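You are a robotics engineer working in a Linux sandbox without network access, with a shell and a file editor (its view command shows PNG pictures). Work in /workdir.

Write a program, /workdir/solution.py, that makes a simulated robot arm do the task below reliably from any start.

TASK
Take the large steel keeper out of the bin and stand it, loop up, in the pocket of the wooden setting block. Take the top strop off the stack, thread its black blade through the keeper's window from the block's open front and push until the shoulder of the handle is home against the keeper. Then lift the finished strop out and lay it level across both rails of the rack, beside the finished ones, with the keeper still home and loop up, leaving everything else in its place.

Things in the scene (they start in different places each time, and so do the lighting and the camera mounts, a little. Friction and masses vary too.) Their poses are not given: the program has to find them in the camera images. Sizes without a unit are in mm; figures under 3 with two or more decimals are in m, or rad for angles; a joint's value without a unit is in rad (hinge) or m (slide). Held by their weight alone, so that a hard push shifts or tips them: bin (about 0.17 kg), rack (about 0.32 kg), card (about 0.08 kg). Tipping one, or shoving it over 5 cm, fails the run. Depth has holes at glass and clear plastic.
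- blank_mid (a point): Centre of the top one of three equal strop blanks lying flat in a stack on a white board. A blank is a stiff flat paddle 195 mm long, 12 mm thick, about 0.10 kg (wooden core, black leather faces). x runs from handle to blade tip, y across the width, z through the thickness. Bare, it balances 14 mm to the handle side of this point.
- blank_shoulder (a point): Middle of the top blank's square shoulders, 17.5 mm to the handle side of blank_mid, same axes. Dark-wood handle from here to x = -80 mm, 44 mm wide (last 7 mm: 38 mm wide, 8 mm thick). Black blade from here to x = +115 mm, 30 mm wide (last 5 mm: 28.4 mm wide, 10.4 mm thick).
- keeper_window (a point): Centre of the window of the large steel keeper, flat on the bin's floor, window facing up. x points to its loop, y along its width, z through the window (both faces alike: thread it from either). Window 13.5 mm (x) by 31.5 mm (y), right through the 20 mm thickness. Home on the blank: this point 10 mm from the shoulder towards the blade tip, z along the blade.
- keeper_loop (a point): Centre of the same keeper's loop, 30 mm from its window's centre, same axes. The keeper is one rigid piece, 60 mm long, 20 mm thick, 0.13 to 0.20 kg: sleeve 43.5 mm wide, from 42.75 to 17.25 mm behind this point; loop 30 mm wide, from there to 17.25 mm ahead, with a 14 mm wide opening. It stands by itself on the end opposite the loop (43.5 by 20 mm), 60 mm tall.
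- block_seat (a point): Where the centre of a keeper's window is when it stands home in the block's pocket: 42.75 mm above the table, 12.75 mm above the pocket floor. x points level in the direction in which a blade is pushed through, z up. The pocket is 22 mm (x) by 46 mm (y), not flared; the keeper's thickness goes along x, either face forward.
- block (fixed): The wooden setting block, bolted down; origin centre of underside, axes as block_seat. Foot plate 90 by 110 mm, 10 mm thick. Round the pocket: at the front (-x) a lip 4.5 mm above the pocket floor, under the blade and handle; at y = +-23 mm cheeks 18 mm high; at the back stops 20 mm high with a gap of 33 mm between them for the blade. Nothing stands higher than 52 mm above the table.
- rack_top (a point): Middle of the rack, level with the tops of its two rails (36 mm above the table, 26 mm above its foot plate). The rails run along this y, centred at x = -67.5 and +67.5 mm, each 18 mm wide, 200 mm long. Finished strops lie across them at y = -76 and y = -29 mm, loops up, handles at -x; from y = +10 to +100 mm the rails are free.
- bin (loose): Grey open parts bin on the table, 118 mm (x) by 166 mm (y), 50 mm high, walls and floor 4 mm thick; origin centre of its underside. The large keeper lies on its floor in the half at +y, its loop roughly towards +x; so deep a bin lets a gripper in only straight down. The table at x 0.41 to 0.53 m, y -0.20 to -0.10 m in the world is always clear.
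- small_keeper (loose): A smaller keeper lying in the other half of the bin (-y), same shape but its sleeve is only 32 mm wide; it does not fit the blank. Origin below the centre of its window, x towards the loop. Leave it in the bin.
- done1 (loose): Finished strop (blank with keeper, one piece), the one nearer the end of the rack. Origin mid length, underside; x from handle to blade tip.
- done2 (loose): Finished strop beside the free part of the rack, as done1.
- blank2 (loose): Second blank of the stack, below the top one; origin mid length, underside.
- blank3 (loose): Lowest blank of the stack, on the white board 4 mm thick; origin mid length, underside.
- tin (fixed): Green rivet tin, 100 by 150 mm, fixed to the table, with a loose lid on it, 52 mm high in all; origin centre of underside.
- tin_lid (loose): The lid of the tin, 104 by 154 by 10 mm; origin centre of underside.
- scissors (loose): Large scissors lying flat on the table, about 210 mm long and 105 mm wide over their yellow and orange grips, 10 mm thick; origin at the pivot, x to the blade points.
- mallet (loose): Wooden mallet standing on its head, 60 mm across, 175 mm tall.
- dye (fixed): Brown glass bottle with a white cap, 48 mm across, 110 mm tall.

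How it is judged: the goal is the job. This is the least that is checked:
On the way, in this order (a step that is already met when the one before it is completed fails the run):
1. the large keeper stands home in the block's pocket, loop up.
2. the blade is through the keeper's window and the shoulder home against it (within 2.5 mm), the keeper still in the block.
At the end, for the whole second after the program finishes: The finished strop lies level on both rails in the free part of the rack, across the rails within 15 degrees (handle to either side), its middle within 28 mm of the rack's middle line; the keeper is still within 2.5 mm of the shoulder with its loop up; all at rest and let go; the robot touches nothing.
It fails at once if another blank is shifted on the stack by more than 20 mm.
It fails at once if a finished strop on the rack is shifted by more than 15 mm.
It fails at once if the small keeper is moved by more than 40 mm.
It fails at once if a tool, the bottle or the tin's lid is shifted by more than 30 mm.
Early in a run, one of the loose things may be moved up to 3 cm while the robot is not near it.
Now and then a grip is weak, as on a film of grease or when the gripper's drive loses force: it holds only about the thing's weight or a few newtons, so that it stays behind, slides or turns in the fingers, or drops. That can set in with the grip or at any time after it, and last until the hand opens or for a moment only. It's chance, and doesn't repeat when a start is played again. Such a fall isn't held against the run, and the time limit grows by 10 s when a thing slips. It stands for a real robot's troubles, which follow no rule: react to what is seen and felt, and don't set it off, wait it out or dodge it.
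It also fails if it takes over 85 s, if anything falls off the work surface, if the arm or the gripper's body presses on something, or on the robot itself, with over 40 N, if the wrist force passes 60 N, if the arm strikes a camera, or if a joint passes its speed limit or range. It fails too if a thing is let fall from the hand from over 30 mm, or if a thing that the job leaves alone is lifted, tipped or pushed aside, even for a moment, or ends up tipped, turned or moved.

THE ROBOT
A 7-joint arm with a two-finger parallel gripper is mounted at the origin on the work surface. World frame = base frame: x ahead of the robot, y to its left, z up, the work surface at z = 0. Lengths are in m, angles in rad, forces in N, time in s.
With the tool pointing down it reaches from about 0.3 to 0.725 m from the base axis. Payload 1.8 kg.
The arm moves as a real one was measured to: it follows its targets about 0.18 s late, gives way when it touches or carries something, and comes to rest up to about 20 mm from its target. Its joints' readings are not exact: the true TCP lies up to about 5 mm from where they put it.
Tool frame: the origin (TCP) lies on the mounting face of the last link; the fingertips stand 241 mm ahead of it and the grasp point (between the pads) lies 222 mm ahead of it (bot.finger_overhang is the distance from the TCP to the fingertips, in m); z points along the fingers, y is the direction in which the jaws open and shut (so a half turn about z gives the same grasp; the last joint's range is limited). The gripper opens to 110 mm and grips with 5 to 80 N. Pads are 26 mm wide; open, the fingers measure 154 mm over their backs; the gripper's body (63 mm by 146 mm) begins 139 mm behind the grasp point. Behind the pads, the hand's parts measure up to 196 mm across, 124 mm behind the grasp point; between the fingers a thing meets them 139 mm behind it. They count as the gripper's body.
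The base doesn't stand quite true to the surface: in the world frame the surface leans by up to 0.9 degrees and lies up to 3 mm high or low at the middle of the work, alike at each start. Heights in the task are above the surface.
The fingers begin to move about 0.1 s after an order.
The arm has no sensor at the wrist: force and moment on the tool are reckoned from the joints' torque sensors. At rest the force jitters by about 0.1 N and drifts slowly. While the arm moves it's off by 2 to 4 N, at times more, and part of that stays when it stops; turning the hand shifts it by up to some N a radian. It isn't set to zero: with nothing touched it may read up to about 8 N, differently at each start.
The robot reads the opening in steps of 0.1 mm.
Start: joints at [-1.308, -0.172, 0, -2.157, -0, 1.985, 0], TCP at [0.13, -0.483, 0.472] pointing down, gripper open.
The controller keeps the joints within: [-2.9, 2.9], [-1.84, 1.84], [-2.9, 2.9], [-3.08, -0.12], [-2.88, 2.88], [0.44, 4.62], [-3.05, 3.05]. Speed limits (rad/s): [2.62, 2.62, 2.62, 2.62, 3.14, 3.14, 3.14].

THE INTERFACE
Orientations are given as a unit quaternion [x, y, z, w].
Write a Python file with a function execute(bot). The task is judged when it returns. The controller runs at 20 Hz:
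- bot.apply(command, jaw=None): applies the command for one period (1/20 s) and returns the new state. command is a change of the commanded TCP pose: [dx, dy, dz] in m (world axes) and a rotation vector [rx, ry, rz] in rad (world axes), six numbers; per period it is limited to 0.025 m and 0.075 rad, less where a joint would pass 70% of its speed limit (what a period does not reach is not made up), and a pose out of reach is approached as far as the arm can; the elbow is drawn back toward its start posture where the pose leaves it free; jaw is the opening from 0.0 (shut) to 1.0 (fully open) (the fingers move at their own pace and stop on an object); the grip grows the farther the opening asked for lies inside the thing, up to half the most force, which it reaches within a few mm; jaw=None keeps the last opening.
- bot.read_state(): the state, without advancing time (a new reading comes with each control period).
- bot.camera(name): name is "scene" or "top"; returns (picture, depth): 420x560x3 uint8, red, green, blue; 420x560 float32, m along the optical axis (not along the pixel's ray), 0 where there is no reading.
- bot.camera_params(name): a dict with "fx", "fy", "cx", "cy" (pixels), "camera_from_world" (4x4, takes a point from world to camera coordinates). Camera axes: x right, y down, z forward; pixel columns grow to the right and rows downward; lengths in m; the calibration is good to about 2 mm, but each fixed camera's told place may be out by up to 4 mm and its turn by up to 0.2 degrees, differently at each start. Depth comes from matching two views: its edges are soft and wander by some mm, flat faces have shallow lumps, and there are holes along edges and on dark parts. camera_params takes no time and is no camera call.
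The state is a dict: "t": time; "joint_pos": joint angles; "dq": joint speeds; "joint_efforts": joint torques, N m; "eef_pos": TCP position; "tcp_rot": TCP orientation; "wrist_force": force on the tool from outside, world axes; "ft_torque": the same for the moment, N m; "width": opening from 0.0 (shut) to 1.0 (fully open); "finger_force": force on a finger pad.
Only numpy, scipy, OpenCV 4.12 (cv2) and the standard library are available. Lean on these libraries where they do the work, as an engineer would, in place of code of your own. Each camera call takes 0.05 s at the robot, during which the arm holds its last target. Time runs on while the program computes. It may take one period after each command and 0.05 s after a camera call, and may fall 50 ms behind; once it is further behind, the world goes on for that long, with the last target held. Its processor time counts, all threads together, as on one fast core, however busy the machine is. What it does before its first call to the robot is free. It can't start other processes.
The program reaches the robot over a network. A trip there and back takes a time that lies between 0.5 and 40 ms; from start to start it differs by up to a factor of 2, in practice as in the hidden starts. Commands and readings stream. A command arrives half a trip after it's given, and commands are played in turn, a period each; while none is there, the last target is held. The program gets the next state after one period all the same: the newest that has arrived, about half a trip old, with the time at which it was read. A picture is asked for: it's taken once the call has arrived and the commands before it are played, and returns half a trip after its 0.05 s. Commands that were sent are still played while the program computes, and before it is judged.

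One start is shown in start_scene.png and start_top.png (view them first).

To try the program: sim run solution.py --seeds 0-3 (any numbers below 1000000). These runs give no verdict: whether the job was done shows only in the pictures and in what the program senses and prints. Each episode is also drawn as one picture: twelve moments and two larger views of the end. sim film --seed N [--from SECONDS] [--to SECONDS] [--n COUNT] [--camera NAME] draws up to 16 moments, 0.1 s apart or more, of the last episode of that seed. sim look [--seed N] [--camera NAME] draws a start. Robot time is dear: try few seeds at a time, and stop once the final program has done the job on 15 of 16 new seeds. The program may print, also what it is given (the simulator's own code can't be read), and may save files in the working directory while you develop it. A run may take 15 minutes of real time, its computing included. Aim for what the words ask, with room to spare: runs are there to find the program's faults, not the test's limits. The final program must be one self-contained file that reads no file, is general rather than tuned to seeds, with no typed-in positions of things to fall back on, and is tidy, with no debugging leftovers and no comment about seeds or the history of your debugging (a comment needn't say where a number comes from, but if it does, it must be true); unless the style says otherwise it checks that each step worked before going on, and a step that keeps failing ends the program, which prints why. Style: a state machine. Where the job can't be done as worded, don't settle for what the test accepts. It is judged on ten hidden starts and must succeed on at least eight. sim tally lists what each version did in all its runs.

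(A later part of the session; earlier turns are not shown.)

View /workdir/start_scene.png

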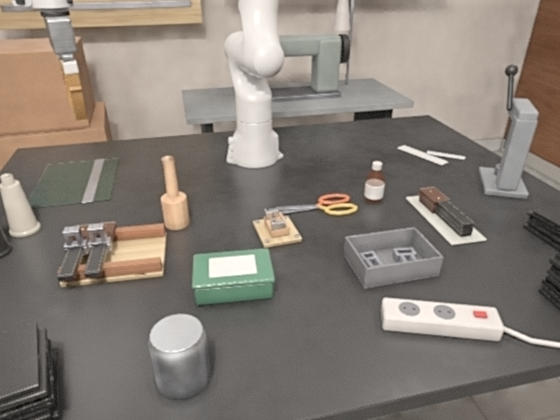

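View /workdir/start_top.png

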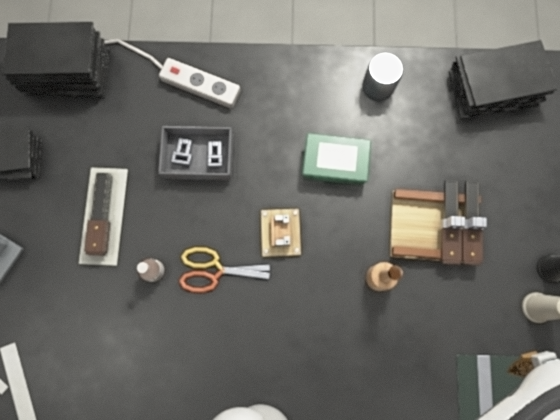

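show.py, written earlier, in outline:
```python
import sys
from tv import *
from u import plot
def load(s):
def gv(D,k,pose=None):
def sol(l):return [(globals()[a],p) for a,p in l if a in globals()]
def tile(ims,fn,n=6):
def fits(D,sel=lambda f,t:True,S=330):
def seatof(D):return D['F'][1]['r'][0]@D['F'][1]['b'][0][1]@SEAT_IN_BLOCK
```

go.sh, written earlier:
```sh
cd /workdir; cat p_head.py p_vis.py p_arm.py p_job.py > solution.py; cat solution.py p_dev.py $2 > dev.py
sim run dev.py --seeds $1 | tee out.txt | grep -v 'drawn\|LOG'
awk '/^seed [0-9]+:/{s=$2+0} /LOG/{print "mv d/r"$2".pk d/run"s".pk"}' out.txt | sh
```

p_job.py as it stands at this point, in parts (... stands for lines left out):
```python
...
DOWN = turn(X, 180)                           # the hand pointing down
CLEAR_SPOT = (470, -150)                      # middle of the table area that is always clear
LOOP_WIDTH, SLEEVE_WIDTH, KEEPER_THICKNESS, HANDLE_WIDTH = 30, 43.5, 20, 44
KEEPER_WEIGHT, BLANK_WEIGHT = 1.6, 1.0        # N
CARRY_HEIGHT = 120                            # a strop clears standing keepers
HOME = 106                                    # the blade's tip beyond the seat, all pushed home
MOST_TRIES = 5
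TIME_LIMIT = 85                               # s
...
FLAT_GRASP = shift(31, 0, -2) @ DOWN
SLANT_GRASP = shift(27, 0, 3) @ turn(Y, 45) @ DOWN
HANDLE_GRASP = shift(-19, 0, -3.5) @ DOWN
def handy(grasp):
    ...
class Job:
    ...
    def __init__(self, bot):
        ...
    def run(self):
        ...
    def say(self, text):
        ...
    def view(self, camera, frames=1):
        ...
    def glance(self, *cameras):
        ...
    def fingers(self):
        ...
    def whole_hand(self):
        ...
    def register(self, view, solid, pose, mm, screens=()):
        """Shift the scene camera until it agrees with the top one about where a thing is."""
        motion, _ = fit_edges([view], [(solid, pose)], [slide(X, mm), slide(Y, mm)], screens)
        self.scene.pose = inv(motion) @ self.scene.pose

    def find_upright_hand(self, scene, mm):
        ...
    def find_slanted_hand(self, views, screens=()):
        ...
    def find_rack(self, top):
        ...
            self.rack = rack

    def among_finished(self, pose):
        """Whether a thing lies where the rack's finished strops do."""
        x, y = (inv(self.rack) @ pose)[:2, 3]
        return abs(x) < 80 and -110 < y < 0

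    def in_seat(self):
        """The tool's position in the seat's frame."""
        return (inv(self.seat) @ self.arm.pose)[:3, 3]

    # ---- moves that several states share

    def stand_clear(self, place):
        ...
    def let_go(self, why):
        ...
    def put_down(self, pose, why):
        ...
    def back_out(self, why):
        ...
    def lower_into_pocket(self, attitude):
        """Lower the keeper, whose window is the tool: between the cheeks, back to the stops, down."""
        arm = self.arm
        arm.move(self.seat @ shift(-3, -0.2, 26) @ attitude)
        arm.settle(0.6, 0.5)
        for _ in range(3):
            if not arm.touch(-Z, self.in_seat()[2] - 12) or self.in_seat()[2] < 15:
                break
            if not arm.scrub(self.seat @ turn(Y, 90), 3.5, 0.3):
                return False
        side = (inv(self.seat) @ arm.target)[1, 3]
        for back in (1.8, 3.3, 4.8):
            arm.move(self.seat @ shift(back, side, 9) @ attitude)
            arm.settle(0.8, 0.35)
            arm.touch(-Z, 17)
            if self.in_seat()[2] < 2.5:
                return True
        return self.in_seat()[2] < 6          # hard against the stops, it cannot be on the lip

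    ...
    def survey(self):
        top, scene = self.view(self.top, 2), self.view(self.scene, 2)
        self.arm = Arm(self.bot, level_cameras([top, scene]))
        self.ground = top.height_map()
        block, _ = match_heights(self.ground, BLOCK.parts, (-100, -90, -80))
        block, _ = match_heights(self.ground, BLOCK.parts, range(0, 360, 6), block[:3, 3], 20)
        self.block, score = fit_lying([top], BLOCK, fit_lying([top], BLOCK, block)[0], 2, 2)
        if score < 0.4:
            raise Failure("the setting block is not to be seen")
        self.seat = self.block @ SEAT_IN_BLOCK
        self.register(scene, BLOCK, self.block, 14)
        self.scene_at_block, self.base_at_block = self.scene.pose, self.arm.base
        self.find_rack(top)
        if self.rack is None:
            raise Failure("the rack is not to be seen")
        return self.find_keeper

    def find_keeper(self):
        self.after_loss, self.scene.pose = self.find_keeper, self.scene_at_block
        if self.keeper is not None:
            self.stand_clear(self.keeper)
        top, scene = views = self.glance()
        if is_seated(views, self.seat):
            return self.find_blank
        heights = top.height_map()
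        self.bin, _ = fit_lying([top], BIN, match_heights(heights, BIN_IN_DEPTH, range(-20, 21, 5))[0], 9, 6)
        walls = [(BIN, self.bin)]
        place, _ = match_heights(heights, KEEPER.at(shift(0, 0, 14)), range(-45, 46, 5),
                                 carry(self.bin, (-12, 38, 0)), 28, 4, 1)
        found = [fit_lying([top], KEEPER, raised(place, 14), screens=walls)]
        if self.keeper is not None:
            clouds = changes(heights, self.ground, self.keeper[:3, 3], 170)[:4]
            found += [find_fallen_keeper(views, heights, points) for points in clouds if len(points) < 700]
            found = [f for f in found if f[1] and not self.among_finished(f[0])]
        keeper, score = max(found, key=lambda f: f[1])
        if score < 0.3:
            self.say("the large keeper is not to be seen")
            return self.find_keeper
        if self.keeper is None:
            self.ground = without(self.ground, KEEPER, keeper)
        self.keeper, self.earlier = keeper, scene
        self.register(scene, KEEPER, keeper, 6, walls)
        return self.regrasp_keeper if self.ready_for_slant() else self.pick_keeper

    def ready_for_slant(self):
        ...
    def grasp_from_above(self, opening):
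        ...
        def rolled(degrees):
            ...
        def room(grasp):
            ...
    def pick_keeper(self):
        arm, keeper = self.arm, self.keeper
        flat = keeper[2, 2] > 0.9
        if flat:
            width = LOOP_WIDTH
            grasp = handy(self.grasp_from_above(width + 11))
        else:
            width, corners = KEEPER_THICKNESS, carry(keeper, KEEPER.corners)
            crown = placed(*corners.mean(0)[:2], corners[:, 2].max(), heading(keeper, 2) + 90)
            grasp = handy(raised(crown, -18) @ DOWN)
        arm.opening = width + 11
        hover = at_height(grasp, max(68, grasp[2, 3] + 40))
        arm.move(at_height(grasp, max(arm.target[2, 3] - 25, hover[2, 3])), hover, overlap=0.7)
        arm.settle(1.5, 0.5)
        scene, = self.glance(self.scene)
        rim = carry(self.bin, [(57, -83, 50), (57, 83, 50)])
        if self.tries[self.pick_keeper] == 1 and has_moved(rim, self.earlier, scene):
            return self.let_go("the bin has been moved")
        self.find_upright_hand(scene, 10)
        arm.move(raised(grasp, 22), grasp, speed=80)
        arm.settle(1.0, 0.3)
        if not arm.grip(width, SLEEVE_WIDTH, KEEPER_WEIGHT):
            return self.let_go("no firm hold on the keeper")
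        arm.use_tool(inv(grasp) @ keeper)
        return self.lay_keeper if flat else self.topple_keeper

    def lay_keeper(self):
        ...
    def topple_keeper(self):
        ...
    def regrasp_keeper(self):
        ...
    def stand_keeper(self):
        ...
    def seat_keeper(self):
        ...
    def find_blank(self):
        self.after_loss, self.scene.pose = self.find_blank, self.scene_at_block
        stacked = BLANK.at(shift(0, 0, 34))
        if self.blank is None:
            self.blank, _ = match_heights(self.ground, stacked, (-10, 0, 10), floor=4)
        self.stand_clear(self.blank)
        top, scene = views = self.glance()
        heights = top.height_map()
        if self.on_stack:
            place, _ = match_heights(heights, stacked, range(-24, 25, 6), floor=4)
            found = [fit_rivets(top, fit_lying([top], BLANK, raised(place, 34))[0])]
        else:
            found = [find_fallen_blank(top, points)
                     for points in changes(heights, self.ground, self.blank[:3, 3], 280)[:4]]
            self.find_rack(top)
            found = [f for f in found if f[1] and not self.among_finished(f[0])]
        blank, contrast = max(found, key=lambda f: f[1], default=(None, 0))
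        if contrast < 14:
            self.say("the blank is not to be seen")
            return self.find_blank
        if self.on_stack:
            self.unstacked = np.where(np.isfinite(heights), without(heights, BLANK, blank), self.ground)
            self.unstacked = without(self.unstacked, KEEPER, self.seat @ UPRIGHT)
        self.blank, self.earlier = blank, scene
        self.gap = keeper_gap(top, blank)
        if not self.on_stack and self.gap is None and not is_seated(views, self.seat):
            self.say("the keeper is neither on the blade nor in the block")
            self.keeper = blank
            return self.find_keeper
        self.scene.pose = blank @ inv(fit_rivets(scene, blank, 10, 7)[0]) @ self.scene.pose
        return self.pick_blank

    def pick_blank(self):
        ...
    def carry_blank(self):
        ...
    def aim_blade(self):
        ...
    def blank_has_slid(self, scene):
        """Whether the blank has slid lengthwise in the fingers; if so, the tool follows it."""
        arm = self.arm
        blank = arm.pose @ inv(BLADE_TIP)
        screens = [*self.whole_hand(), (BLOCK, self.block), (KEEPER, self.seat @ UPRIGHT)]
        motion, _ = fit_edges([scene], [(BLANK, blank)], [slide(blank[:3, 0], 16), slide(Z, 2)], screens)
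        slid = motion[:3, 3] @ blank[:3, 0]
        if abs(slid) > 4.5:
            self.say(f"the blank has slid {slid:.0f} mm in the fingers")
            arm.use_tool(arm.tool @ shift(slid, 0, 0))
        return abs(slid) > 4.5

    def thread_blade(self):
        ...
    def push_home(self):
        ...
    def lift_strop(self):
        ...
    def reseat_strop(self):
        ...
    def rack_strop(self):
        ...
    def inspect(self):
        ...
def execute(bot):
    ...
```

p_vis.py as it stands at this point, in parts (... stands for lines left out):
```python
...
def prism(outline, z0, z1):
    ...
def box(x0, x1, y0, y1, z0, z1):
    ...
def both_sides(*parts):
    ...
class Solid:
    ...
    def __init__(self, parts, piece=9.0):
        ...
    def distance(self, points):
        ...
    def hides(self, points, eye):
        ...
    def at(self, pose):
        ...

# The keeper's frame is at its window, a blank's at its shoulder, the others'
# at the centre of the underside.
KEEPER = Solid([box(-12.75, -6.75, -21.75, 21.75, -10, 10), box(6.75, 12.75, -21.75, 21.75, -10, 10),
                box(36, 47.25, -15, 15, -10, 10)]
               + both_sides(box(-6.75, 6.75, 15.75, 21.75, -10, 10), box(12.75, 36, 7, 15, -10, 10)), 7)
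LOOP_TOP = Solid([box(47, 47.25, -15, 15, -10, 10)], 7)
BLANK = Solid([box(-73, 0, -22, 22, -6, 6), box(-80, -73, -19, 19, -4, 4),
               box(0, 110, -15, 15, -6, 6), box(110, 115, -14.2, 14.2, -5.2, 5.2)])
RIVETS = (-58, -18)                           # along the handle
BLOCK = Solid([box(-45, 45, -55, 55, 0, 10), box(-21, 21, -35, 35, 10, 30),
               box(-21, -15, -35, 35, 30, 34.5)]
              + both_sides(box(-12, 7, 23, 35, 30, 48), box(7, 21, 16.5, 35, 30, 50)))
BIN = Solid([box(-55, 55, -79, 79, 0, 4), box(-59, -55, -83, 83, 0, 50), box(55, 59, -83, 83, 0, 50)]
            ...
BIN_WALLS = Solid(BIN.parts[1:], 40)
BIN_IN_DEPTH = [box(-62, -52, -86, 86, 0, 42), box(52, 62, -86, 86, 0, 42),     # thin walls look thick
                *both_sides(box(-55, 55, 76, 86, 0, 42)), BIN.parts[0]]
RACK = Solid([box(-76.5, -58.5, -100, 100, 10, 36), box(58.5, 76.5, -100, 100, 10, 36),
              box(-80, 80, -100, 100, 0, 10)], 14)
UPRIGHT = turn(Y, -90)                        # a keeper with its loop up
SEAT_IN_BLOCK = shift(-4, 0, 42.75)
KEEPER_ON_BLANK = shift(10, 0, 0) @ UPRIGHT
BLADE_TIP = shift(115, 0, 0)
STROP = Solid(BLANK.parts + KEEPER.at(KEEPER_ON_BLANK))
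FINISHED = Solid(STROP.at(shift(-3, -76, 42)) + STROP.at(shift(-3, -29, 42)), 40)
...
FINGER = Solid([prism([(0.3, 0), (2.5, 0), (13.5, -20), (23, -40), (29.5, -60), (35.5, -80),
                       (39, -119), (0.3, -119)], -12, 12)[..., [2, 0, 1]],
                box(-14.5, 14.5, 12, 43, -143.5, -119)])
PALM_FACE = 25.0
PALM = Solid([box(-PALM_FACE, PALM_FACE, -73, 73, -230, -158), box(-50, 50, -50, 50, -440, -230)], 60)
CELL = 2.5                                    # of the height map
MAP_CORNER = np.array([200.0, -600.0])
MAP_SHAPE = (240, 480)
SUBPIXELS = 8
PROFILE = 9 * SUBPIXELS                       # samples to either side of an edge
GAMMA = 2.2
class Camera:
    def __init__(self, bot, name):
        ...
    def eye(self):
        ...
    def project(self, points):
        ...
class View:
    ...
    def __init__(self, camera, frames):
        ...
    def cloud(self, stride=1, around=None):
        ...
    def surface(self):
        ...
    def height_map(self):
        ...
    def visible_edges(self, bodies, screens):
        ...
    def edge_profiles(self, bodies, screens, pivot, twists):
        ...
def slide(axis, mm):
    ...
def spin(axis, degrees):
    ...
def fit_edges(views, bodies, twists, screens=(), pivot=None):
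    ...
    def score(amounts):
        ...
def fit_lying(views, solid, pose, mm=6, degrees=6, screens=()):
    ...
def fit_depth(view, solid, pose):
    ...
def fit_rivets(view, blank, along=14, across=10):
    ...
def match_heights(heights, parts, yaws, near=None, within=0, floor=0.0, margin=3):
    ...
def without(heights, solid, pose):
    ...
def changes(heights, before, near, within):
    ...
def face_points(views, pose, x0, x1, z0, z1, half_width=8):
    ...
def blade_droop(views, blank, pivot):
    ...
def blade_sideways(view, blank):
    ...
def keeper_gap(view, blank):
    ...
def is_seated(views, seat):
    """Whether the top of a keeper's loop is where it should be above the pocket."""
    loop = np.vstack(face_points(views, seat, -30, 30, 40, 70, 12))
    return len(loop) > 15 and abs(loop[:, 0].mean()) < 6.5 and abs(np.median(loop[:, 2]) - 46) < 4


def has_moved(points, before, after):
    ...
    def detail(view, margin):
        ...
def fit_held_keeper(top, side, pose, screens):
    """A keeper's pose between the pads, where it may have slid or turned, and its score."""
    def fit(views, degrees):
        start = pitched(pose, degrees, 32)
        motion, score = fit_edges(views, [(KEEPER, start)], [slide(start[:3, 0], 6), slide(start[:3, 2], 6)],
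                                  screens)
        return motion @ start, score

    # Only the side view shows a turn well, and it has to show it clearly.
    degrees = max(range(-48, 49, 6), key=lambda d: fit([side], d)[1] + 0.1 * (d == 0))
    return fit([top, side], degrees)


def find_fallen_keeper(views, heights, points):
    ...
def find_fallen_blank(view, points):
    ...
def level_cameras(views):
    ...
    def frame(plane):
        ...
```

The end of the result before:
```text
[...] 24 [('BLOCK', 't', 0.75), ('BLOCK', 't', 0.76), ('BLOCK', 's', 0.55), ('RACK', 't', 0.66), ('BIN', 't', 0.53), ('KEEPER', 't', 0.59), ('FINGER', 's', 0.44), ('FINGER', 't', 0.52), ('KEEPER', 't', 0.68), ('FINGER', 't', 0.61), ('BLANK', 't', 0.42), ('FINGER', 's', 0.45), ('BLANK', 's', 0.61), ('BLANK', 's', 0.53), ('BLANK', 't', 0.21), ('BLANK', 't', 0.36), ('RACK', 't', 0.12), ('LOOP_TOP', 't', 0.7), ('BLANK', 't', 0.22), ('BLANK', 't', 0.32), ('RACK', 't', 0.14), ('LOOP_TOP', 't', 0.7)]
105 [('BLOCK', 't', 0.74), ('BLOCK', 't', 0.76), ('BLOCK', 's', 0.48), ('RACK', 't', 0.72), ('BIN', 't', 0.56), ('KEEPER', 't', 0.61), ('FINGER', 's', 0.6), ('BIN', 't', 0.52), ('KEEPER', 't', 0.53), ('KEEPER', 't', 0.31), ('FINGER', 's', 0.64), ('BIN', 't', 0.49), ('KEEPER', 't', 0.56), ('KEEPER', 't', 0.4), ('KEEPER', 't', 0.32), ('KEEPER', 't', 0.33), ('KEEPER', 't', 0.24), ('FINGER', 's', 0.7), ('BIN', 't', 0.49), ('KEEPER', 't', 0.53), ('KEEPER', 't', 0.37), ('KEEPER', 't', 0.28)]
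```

```bash
cd /workdir; python3 - <<'E'
s=open('p_job.py').read()
def rep(a,b):
    global s
    assert s.count(a)==1,a
    s=s.replace(a,b)
rep('''        self.register(scene, BLOCK, self.block, 14)
''','''        self.scene.pose = inv(fit_depth(scene, BLOCK, self.block)) @ self.scene.pose
        self.register(scene, BLOCK, self.block, 1.5)
''')
rep('''        motion, _ = fit_edges([view], [(solid, pose)], [slide(X, mm), slide(Y, mm)], screens)
        self.scene.pose = inv(motion) @ self.scene.pose
''','''        motion, score = fit_edges([view], [(solid, pose)], [slide(X, mm), slide(Y, mm)], screens)
        if score > 0.42:
            self.scene.pose = inv(motion) @ self.scene.pose
''')
rep("self.register(scene, KEEPER, keeper, 6, walls)","self.register(scene, KEEPER, keeper, 4, walls)")
rep('''    def in_seat(self):''','''    def at_small_keeper(self, pose):
        """Whether a thing lies in the half of the bin where the small keeper does."""
        x, y = (inv(self.bin) @ pose)[:2, 3]
        return abs(x) < 65 and -90 < y < -5

    def in_seat(self):''')
rep("found = [f for f in found if f[1] and not self.among_finished(f[0])]\n        keeper, score = max(found, key=lambda f: f[1])",
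"found = [(pose, score) for pose, score in found\n                     if score and not self.among_finished(pose) and not self.at_small_keeper(pose)]\n        keeper, score = max(found, key=lambda f: f[1], default=(None, 0))")
rep("        if score < 0.3:\n            self.say(\"the large","        if score < 0.36:\n            self.say(\"the large")
rep('''        arm.move(raised(grasp, 22), grasp, speed=80)
        arm.settle(1.0, 0.3)
''','''        arm.move(raised(grasp, 18), speed=80)
        arm.wait(0.1)
        if arm.touch(-Z, 18, 40, 4.5) and arm.pose[2, 3] > grasp[2, 3] + 5:
            arm.move(hover, speed=80)
            return self.let_go("the fingers do not get down beside the keeper")
''')
rep('f"the blank has slid {slid:.0f} mm in the fingers"','f"the blank sits {slid:.0f} mm off lengthwise in the fingers"')
open('p_job.py','w').write(s)
E
sh go.sh 105,106,108
```

```text
seed 105: ran (54.41 s, 0.92 s of it while the program computed)
  peaks (forces smoothed over 0.04 s; joint_speed as a share of its limit): {'wrist_N': 9.18, 'joint_speed': 0.54}
  printed:
      0.0 s  survey
      0.6 s  find_keeper
      0.9 s  pick_keeper
              .4.1 correct [ 0.94  4.15 -0.61]
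              .5.7 touch False [156.76 185.51 -29.21]
              .6.3 grip True 29.3
      6.3 s  lay_keeper
              .10.2 touch False [192.95 -10.95 -22.74]
              .10.9 touch True [194.02 -10.56 -33.21]
     11.2 s  regrasp_keeper
              .13.2 correct [1.54 2.67 1.46]
              .14.8 grip True 27.5
     15.2 s  stand_keeper
              .18.0 correct [ 0.62 -4.1  -0.31]
              .18.0 fit_held_keeper [-0.01 -3.92  0.95  0.    0.    0.  ] 0.4151547849178314
     18.0 s  seat_keeper
              .21.1 touch False [-3.    0.38 11.97]
              .22.0 touch True [0.75 0.07 4.08]
              .23.3 touch True [ 2.27 -0.27  4.02]
              .24.5 touch True [ 2.68 -0.29  3.92]
     25.8 s  find_blank
              .28.5 keeper_gap None
     28.5 s  pick_blank
              .30.8 correct [-0.89  4.08 -2.01]
              .31.8 touch True [423.63  -9.92  -1.81]
              .31.8 correct [-0.   -0.   -0.94]
              .34.2 grip True 41.2
     34.2 s  carry_blank
     37.8 s  aim_blade
              .38.8 blade_droop -1.1779019822135441
              .38.8 correct [ 1.73 -0.    0.  ]
     39.3 s  thread_blade
              .42.2 touch False [22.19 -0.53 -0.48]
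     42.2 s  push_home
              .43.6 touch False [96.43 -0.35 -0.51]
              .44.4 touch True [105.05   0.14  -0.36]
     44.4 s  lift_strop
              .45.2 blade_droop 0.02842602929561301
     45.7 s  rack_strop
              .50.1 touch True [-418.28   21.63   -1.23]
     50.5 s  inspect
              .53.0 keeper_gap -0.4431313943869668
     53.0 s  done: strop at (5, 49) mm on the rack, -0.3 degrees askew, keeper -0.4 mm from the shoulder
seed 106: ran (52.75 s, 1.01 s of it while the program computed)
  peaks (forces smoothed over 0.04 s; joint_speed as a share of its limit): {'wrist_N': 7.55, 'joint_speed': 0.53}
  printed:
      0.0 s  survey
      0.6 s  find_keeper
      0.9 s  pick_keeper
              .4.1 correct [-3.1  -2.07  2.03]
              .5.7 touch False [ 81.2  164.05 -28.26]
              .6.3 grip True 29.5
      6.3 s  lay_keeper
              .10.2 touch False [135.21 -18.04 -23.06]
              .10.8 touch True [136.2  -17.73 -33.  ]
     11.2 s  regrasp_keeper
              .13.1 correct [-0.47  3.81 -0.14]
              .14.7 grip True 27.5
     15.1 s  stand_keeper
              .18.0 correct [ 1.12 -2.57 -0.26]
              .18.1 fit_held_keeper [-0.01 -2.41 -2.46  0.    0.    0.  ] 0.5432685017585754
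     18.1 s  seat_keeper
              .21.1 touch False [-2.7  -0.04 11.6 ]
              .22.6 touch True [ 0.76 -0.   -0.09]
     23.9 s  find_blank
              .26.6 keeper_gap None
     26.6 s  pick_blank
              .29.5 correct [-2.23 -3.89  0.31]
              .30.4 touch True [-417.33  -33.77   -1.19]
              .30.4 correct [-0.   -0.   -1.56]
              .32.8 grip True 41.2
     32.8 s  carry_blank
     36.0 s  aim_blade
              .37.0 blade_droop -0.6306858848903809
              .37.0 correct [ 0.71 -0.01 -0.  ]
     37.0 s  the blank sits -5 mm off lengthwise in the fingers
              .38.1 blade_droop -0.4243118653073672
              .38.1 correct [ 0.24 -0.    0.  ]
     38.5 s  thread_blade
              .41.3 touch False [23.33 -0.87 -0.41]
     41.3 s  push_home
              .42.8 touch False [96.44 -0.16 -0.26]
              .43.5 touch True [106.8    0.2   -0.37]
     43.5 s  lift_strop
              .44.3 blade_droop 0.9249417114713865
     44.8 s  rack_strop
              .48.7 touch True [309.88  32.82  -0.1 ]
     49.1 s  inspect
              .51.3 keeper_gap -0.2764056501869163
     51.3 s  done: strop at (10, 60) mm on the rack, -0.0 degrees askew, keeper -0.3 mm from the shoulder
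seed 108: ran (75.52 s, 1.13 s of it while the program computed)
  peaks (forces smoothed over 0.04 s; joint_speed as a share of its limit): {'wrist_N': 9.18, 'joint_speed': 0.53}
  printed:
      0.0 s  survey
      0.6 s  find_keeper
      0.9 s  pick_keeper
              .4.6 correct [-3.73 -0.77 -0.17]
              .6.2 touch False [-211.47  156.3   -30.86]
              .6.8 grip True 27.9
      6.8 s  lay_keeper
              .10.9 touch False [166.87  -8.65 -22.73]
              .11.7 touch True [167.98  -6.92 -35.76]
     12.0 s  regrasp_keeper
              .14.0 correct [1.55 1.52 2.55]
              .15.5 grip True 27.5
     16.0 s  stand_keeper
              .18.9 correct [ 0.79 -2.94 -0.46]
              .18.9 fit_held_keeper [-0.12 -3.23  2.15  0.    0.    0.  ] 0.49273204803466797
     18.9 s  seat_keeper
              .22.0 touch False [-3.    0.41 12.39]
              .23.1 touch True [1.02 0.41 5.19]
              .24.4 touch True [1.68 0.02 5.07]
              .25.6 touch True [ 2.09 -0.1   6.76]
     25.6 s  the keeper does not go into the pocket
     26.8 s  stand_keeper
              .27.8 correct [ 0.25  0.36 -0.03]
              .27.8 fit_held_keeper [0.01 0.16 0.41 0.   0.   0.  ] 0.4794952869415283
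     27.8 s  seat_keeper
              .30.8 touch False [-2.22  0.8  11.99]
              .31.8 touch True [1.05 0.31 5.34]
              .33.0 touch True [ 1.57 -0.02  5.49]
              .34.3 touch True [ 1.71 -0.06  5.12]
     35.6 s  find_blank
              .38.3 keeper_gap None
     38.3 s  pick_blank
              .40.4 correct [1.   3.94 0.08]
              .41.4 touch True [396.52 -13.39  -0.86]
              .41.4 correct [-0.   -0.   -1.89]
              .43.8 grip True 41.2
     43.8 s  carry_blank
     47.3 s  aim_blade
              .48.4 blade_droop 0.1881822727482616
              .48.4 correct [-2.1   0.09 -0.  ]
     48.9 s  thread_blade
              .51.6 touch False [20.82 -0.08 -0.14]
     51.6 s  push_home
              .53.1 touch False [97.17 -0.43 -0.43]
              .53.7 touch True [102.23   0.29  -0.54]
              .55.7 scrub False [102.12   0.39  -0.19]
     55.7 s  the shoulder seems stuck 4 mm short
     56.1 s  find_blank
              .59.2 find_fallen_blank 60.15900977577621 (array([484.45,   5.59,  42.54]), array([-0.04, -1.  , -0.01]))
              .59.2 find_fallen_blank 0 None
              .59.3 keeper_gap -1.2241185488599324
     59.3 s  pick_blank
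              .62.2 correct [-1.84 -3.51  1.91]
              .64.4 grip True 41.3
     64.4 s  thread_blade
     64.4 s  push_home
              .64.7 touch False [106.61   0.04  -1.19]
              .65.3 touch True [107.29   0.18  -0.38]
     65.3 s  lift_strop
              .66.2 blade_droop 0.23432015717008858
     66.6 s  rack_strop
              .71.2 touch True [-442.37  -18.57    1.39]
     71.6 s  inspect
              .74.1 keeper_gap -0.5640018388286308
     74.1 s  done: strop at (7, 49) mm on the rack, -0.7 degrees askew, keeper -0.6 mm from the shoulder
3 run
```

```bash
cd /workdir; python3 - <<'E'
from show import *
ims=[]
for s in [*range(12,24),105,106,108]:
    D=load(s);S=seatof(D)
    F=[f for f in D['F'] if f['b'][0][0]=='BLANK' and D['V'][f['v'][0][0]][0]=='scene']
    t0=D['V'][F[0]['v'][0][0]][2]
    P=np.array([(inv(S)@l['pose'])[:3,3] for l in D['L'] if t0<l['t']<t0+9.5]);P=P[(abs(P[:,1])<6)&(abs(P[:,2])<5)]
    print(s,[(round(f['r'][0][:3,3]@f['b'][0][1][:3,0],1),round(f['r'][1],2)) for f in F],'true',round(106.5-P[:,0].max(),1))
    if s in(22,105,106,108):
        K=[f for f in D['F'] if f['b'][0][0]=='KEEPER' and len(f['v'])==2 and len(f['tw'])==2][0]
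        ims+=fits(D,lambda f,t:f is K,400)
tile(ims,'b.png',4)
E
```

View /workdir/b.png

```text
12 [(np.float64(-1.8), 0.53)] true -0.7
13 [(np.float64(0.8), 0.64)] true 0.3
14 [(np.float64(1.0), 0.37)] true 0.0
15 [(np.float64(0.9), 0.36)] true 2.9
16 [(np.float64(0.8), 0.58)] true 1.3
17 [(np.float64(-0.7), 0.63)] true -1.3
18 [(np.float64(-1.1), 0.68)] true -1.9
19 [(np.float64(-1.6), 0.58)] true -1.2
20 [(np.float64(-1.1), 0.59)] true -0.4
21 [(np.float64(0.5), 0.4)] true 0.6
22 [(np.float64(0.3), 0.35)] true -1.1
23 [(np.float64(0.0), 0.37)] true -0.2
105 [(np.float64(0.8), 0.45)] true 1.5
106 [(np.float64(-4.9), 0.61), (np.float64(-0.8), 0.62)] true -0.3
108 [(np.float64(3.4), 0.37)] true 4.2
```

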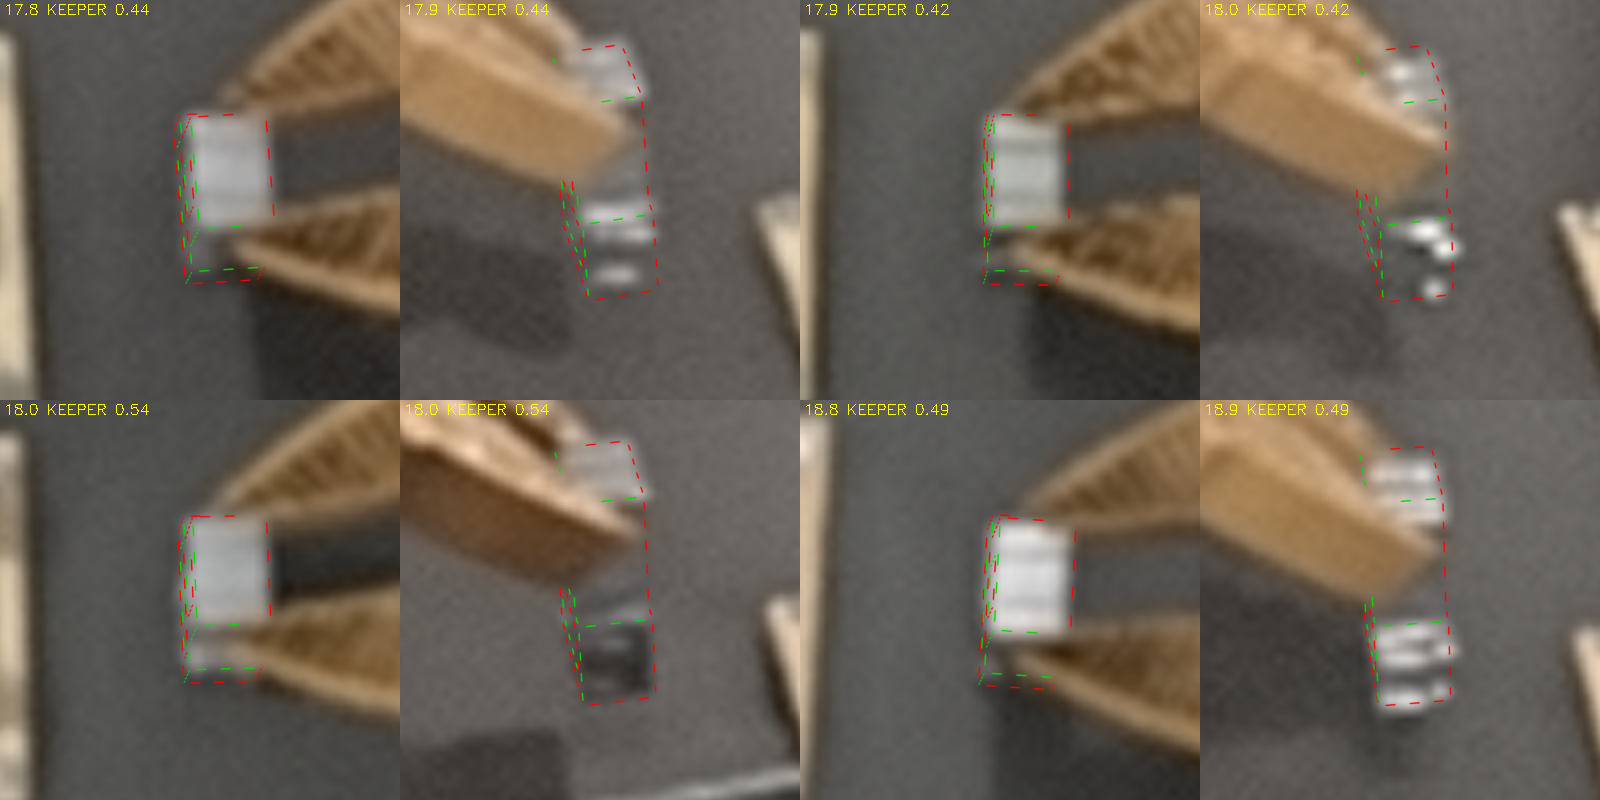

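```bash
cd /workdir; python3 - <<'E'
from show import *
for s in [*range(12,25),105,106,108]:
    D=load(s);S=seatof(D)
    KK=[f for f in D['F'] if f['b'][0][0]=='KEEPER' and len(f['v'])==2 and f['b'][0][1][2,0]>.98 and f['s']]
    K=KK[0];vs=[gv(D,*v) for v in K['v']];t0=vs[0].t;p=K['b'][0][1]
    L=[l for l in D['L'] if t0<l['t']<t0+6];l0=[l for l in D['L'] if l['t']<t0+.02][-1]
    tool=inv(l0['hand'])@l0['pose']
    P=np.array([(inv(S)@l['hand']@tool)[:3,3] for l in L if l['finger_force']>20]);P=P[abs(P[:,0])<6]
    if not len(P):continue
    fr=(K['r'][0]@p)@inv(UPRIGHT);fr[2,3]=p[2,3]
    q=face_points(vs,fr,-5,5,35,60,9)
    print(s,'edge',round(K['r'][0][2,3],1),'depth',[(len(a),round(float(np.median(a[:,2]))-47.25,1)) for a in q],'true',round(-P[:,2].min(),1))
E
```

```text
12 edge -1.0 depth [(37, -0.8), (14, 0.3)] true -0.8
13 edge -2.5 depth [(33, -5.0), (9, -4.1)] true -2.8
14 edge -19.3 depth [(37, -1.7), (12, -3.9)] true -4.0
15 edge -1.9 depth [(34, -3.9), (14, -3.7)] true -2.3
16 edge -2.3 depth [(32, -1.5), (15, -0.6)] true -0.1
17 edge -10.0 depth [(31, -3.5), (15, -3.8)] true -3.4
18 edge -2.6 depth [(34, -4.2), (16, -3.5)] true -2.1
19 edge -2.0 depth [(32, -2.7), (16, -1.6)] true -1.6
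20 edge -12.5 depth [(40, -1.4), (14, -4.9)] true -1.5
21 edge -2.9 depth [(27, -4.6), (12, -0.8)] true -2.8
22 edge -4.5 depth [(31, -3.2), (11, -2.1)] true -1.3
24 edge -2.8 depth [(34, -5.2), (15, -1.7)] true -3.1
105 edge 0.9 depth [(32, -3.4), (11, -4.4)] true -3.0
106 edge -2.5 depth [(34, -3.3), (19, -3.1)] true -2.3
108 edge 2.2 depth [(40, -3.7), (15, -1.7)] true -2.9
```

```bash
cd /workdir; python3 - <<'E'
def rep(a,b):
    global s
    assert s.count(a)==1,a
    s=s.replace(a,b)
s=open('p_vis.py').read()
rep('''    return fit([top, side], degrees)
''','''    keeper, score = fit([top, side], degrees)
    # Reflections on the steel mislead the side view about the height, so depth gives that.
    loop, = face_points([top], keeper @ inv(UPRIGHT), -5, 5, 35, 60, 9)
    higher = np.median(loop[:, 2]) - LOOP_IN_DEPTH if len(loop) > 15 else 0
    return keeper @ shift(higher, 0, 0), score
''')
rep("np.median(loop[:, 2]) - 46)","np.median(loop[:, 2]) - LOOP_IN_DEPTH)")
rep('''BLANK = Solid(''','''LOOP_IN_DEPTH = 46                            # depth shows the loop's top a little low
BLANK = Solid(''')
open('p_vis.py','w').write(s)
s=open('p_job.py').read()
rep('''"""Whether the blank has slid lengthwise in the fingers; if so, the tool follows it."""''','''"""Let the tool follow the blank lengthwise; tells whether it had to go far."""''')
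rep('''        if abs(slid) > 4.5:
            self.say(f"the blank sits {slid:.0f} mm off lengthwise in the fingers")
            arm.use_tool(arm.tool @ shift(slid, 0, 0))
''','''        arm.use_tool(arm.tool @ shift(slid, 0, 0))
        if abs(slid) > 4.5:
            self.say(f"the blank sits {slid:.0f} mm off lengthwise in the fingers")
''')
rep("return self.in_seat()[2] < 6          #","return self.in_seat()[2] < 7          #")
open('p_job.py','w').write(s)
E
sh go.sh 108,110,111 | grep -v correct
```

```text
seed 108: ran (53.17 s, 0.98 s of it while the program computed)
  peaks (forces smoothed over 0.04 s; joint_speed as a share of its limit): {'wrist_N': 8.09, 'joint_speed': 0.53}
  printed:
      0.0 s  survey
      0.6 s  find_keeper
      0.9 s  pick_keeper
              .6.2 touch False [-211.92  156.34  -30.85]
              .6.9 grip True 27.9
      6.9 s  lay_keeper
              .11.0 touch False [166.92  -8.59 -22.71]
              .11.7 touch True [167.86  -6.81 -35.75]
     12.1 s  regrasp_keeper
              .15.6 grip True 27.5
     16.0 s  stand_keeper
              .18.9 fit_held_keeper [-0.14 -3.57 -2.47  0.    0.    0.  ] 0.5305400490760803
     18.9 s  seat_keeper
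              .22.0 touch False [-3.03  0.36 12.27]
              .23.3 touch True [1.28 0.5  1.16]
     24.6 s  find_blank
              .27.3 keeper_gap None
     27.3 s  pick_blank
              .30.5 touch True [396.82 -13.32  -1.6 ]
              .32.9 grip True 41.2
     32.9 s  carry_blank
     36.4 s  aim_blade
              .37.3 blade_droop -0.02870273121002919
     37.8 s  thread_blade
              .40.6 touch False [20.76 -0.53 -0.27]
     40.6 s  push_home
              .42.1 touch False [96.73 -0.04 -0.46]
              .42.9 touch True [107.55  -0.07  -0.26]
     42.9 s  lift_strop
              .44.0 blade_droop 0.554349561192857
     44.4 s  rack_strop
              .48.9 touch True [-441.5   -18.87    0.52]
     49.2 s  inspect
              .51.8 keeper_gap -0.6569407161259733
     51.8 s  done: strop at (1, 46) mm on the rack, -0.0 degrees askew, keeper -0.7 mm from the shoulder
seed 110: ran (65.6 s, 1.27 s of it while the program computed)
  peaks (forces smoothed over 0.04 s; joint_speed as a share of its limit): {'wrist_N': 9.85, 'joint_speed': 0.55}
  printed:
      0.0 s  survey
      0.6 s  find_keeper
      0.9 s  pick_keeper
              .5.7 touch False [115.63 180.02 -30.99]
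              .6.3 grip True 28.5
      6.3 s  lay_keeper
              .10.5 touch False [161.57 -15.78 -22.65]
              .11.2 touch True [162.83 -14.   -34.5 ]
     11.5 s  regrasp_keeper
              .15.1 grip True 27.5
     15.5 s  stand_keeper
              .18.4 fit_held_keeper [ 0.02 -3.8  -2.01  0.    0.    0.  ] 0.42227262258529663
     18.4 s  seat_keeper
              .21.5 touch False [-3.06  0.4  12.24]
              .22.9 touch True [ 1.23  0.38 -0.75]
     24.2 s  find_blank
              .26.9 keeper_gap None
     26.9 s  pick_blank
              .30.6 touch True [-397.13  -33.97   -0.88]
              .33.0 grip True 41.2
     33.0 s  carry_blank
     36.2 s  aim_blade
              .37.1 blade_droop 8.014351477268026
              .38.3 blade_droop 0.5497455149532293
     38.7 s  thread_blade
              .41.5 touch False [21.85 -0.75  0.03]
     41.5 s  push_home
              .42.9 touch False [97.35 -0.3  -0.03]
              .43.7 touch True [106.87   0.21  -0.02]
     43.7 s  lift_strop
              .45.0 blade_droop 3.287305964023559
     46.4 s  the strop sags in the fingers
     46.7 s  find_blank
              .49.8 find_fallen_blank 40.75809884311457 (array([485.01,   1.26,  41.9 ]), array([ 0.  , -1.  , -0.02]))
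              .49.8 find_fallen_blank 0 None
              .49.9 keeper_gap -0.9030232939113567
     49.9 s  pick_blank
              .55.0 grip True 39.7
     55.0 s  thread_blade
     55.0 s  push_home
              .55.2 touch False [106.16  -0.09  -2.66]
              .55.8 touch True [106.94   0.5   -2.71]
     55.8 s  lift_strop
              .57.1 blade_droop 1.079831720286501
     57.6 s  rack_strop
              .61.7 touch True [328.08  -9.8    0.12]
     62.0 s  inspect
              .64.2 keeper_gap -0.7664423347991942
     64.2 s  done: strop at (10, 53) mm on the rack, -1.0 degrees askew, keeper -0.8 mm from the shoulder
seed 111: ran (54.0 s, 0.91 s of it while the program computed)
  peaks (forces smoothed over 0.04 s; joint_speed as a share of its limit): {'wrist_N': 8.64, 'joint_speed': 0.55}
  printed:
      0.0 s  survey
      0.6 s  find_keeper
      0.8 s  pick_keeper
              .6.1 touch False [-211.98  214.39  -31.19]
              .6.8 grip True 27.9
      6.8 s  lay_keeper
              .11.3 touch False [138.72   7.31 -22.67]
              .12.0 touch True [140.17   9.1  -35.46]
     12.4 s  regrasp_keeper
              .15.8 grip True 27.5
     16.3 s  stand_keeper
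              .19.2 fit_held_keeper [ 0.14 -2.76  0.27  0.    0.    0.  ] 0.5007100701332092
     19.2 s  seat_keeper
              .22.3 touch False [-2.8   0.2  11.53]
              .23.6 touch True [1.16 0.16 1.13]
     24.9 s  find_blank
              .27.6 keeper_gap None
     27.6 s  pick_blank
              .31.4 touch True [-407.92   21.01   -1.31]
              .34.9 grip True 39.5
     34.9 s  carry_blank
     38.3 s  aim_blade
              .39.1 blade_droop -0.44678860488564787
     39.6 s  thread_blade
              .42.4 touch False [22.9  -0.6  -0.45]
     42.4 s  push_home
              .43.9 touch False [96.45 -0.71 -0.41]
              .44.6 touch True [107.1   -0.31  -0.73]
     44.6 s  lift_strop
              .45.5 blade_droop 0.0382561426558837
     45.9 s  rack_strop
              .50.1 touch True [324.73  29.5   -0.83]
     50.4 s  inspect
              .52.6 keeper_gap -0.6491014485270057
     52.6 s  done: strop at (3, 51) mm on the rack, 0.6 degrees askew, keeper -0.6 mm from the shoulder
3 run
```

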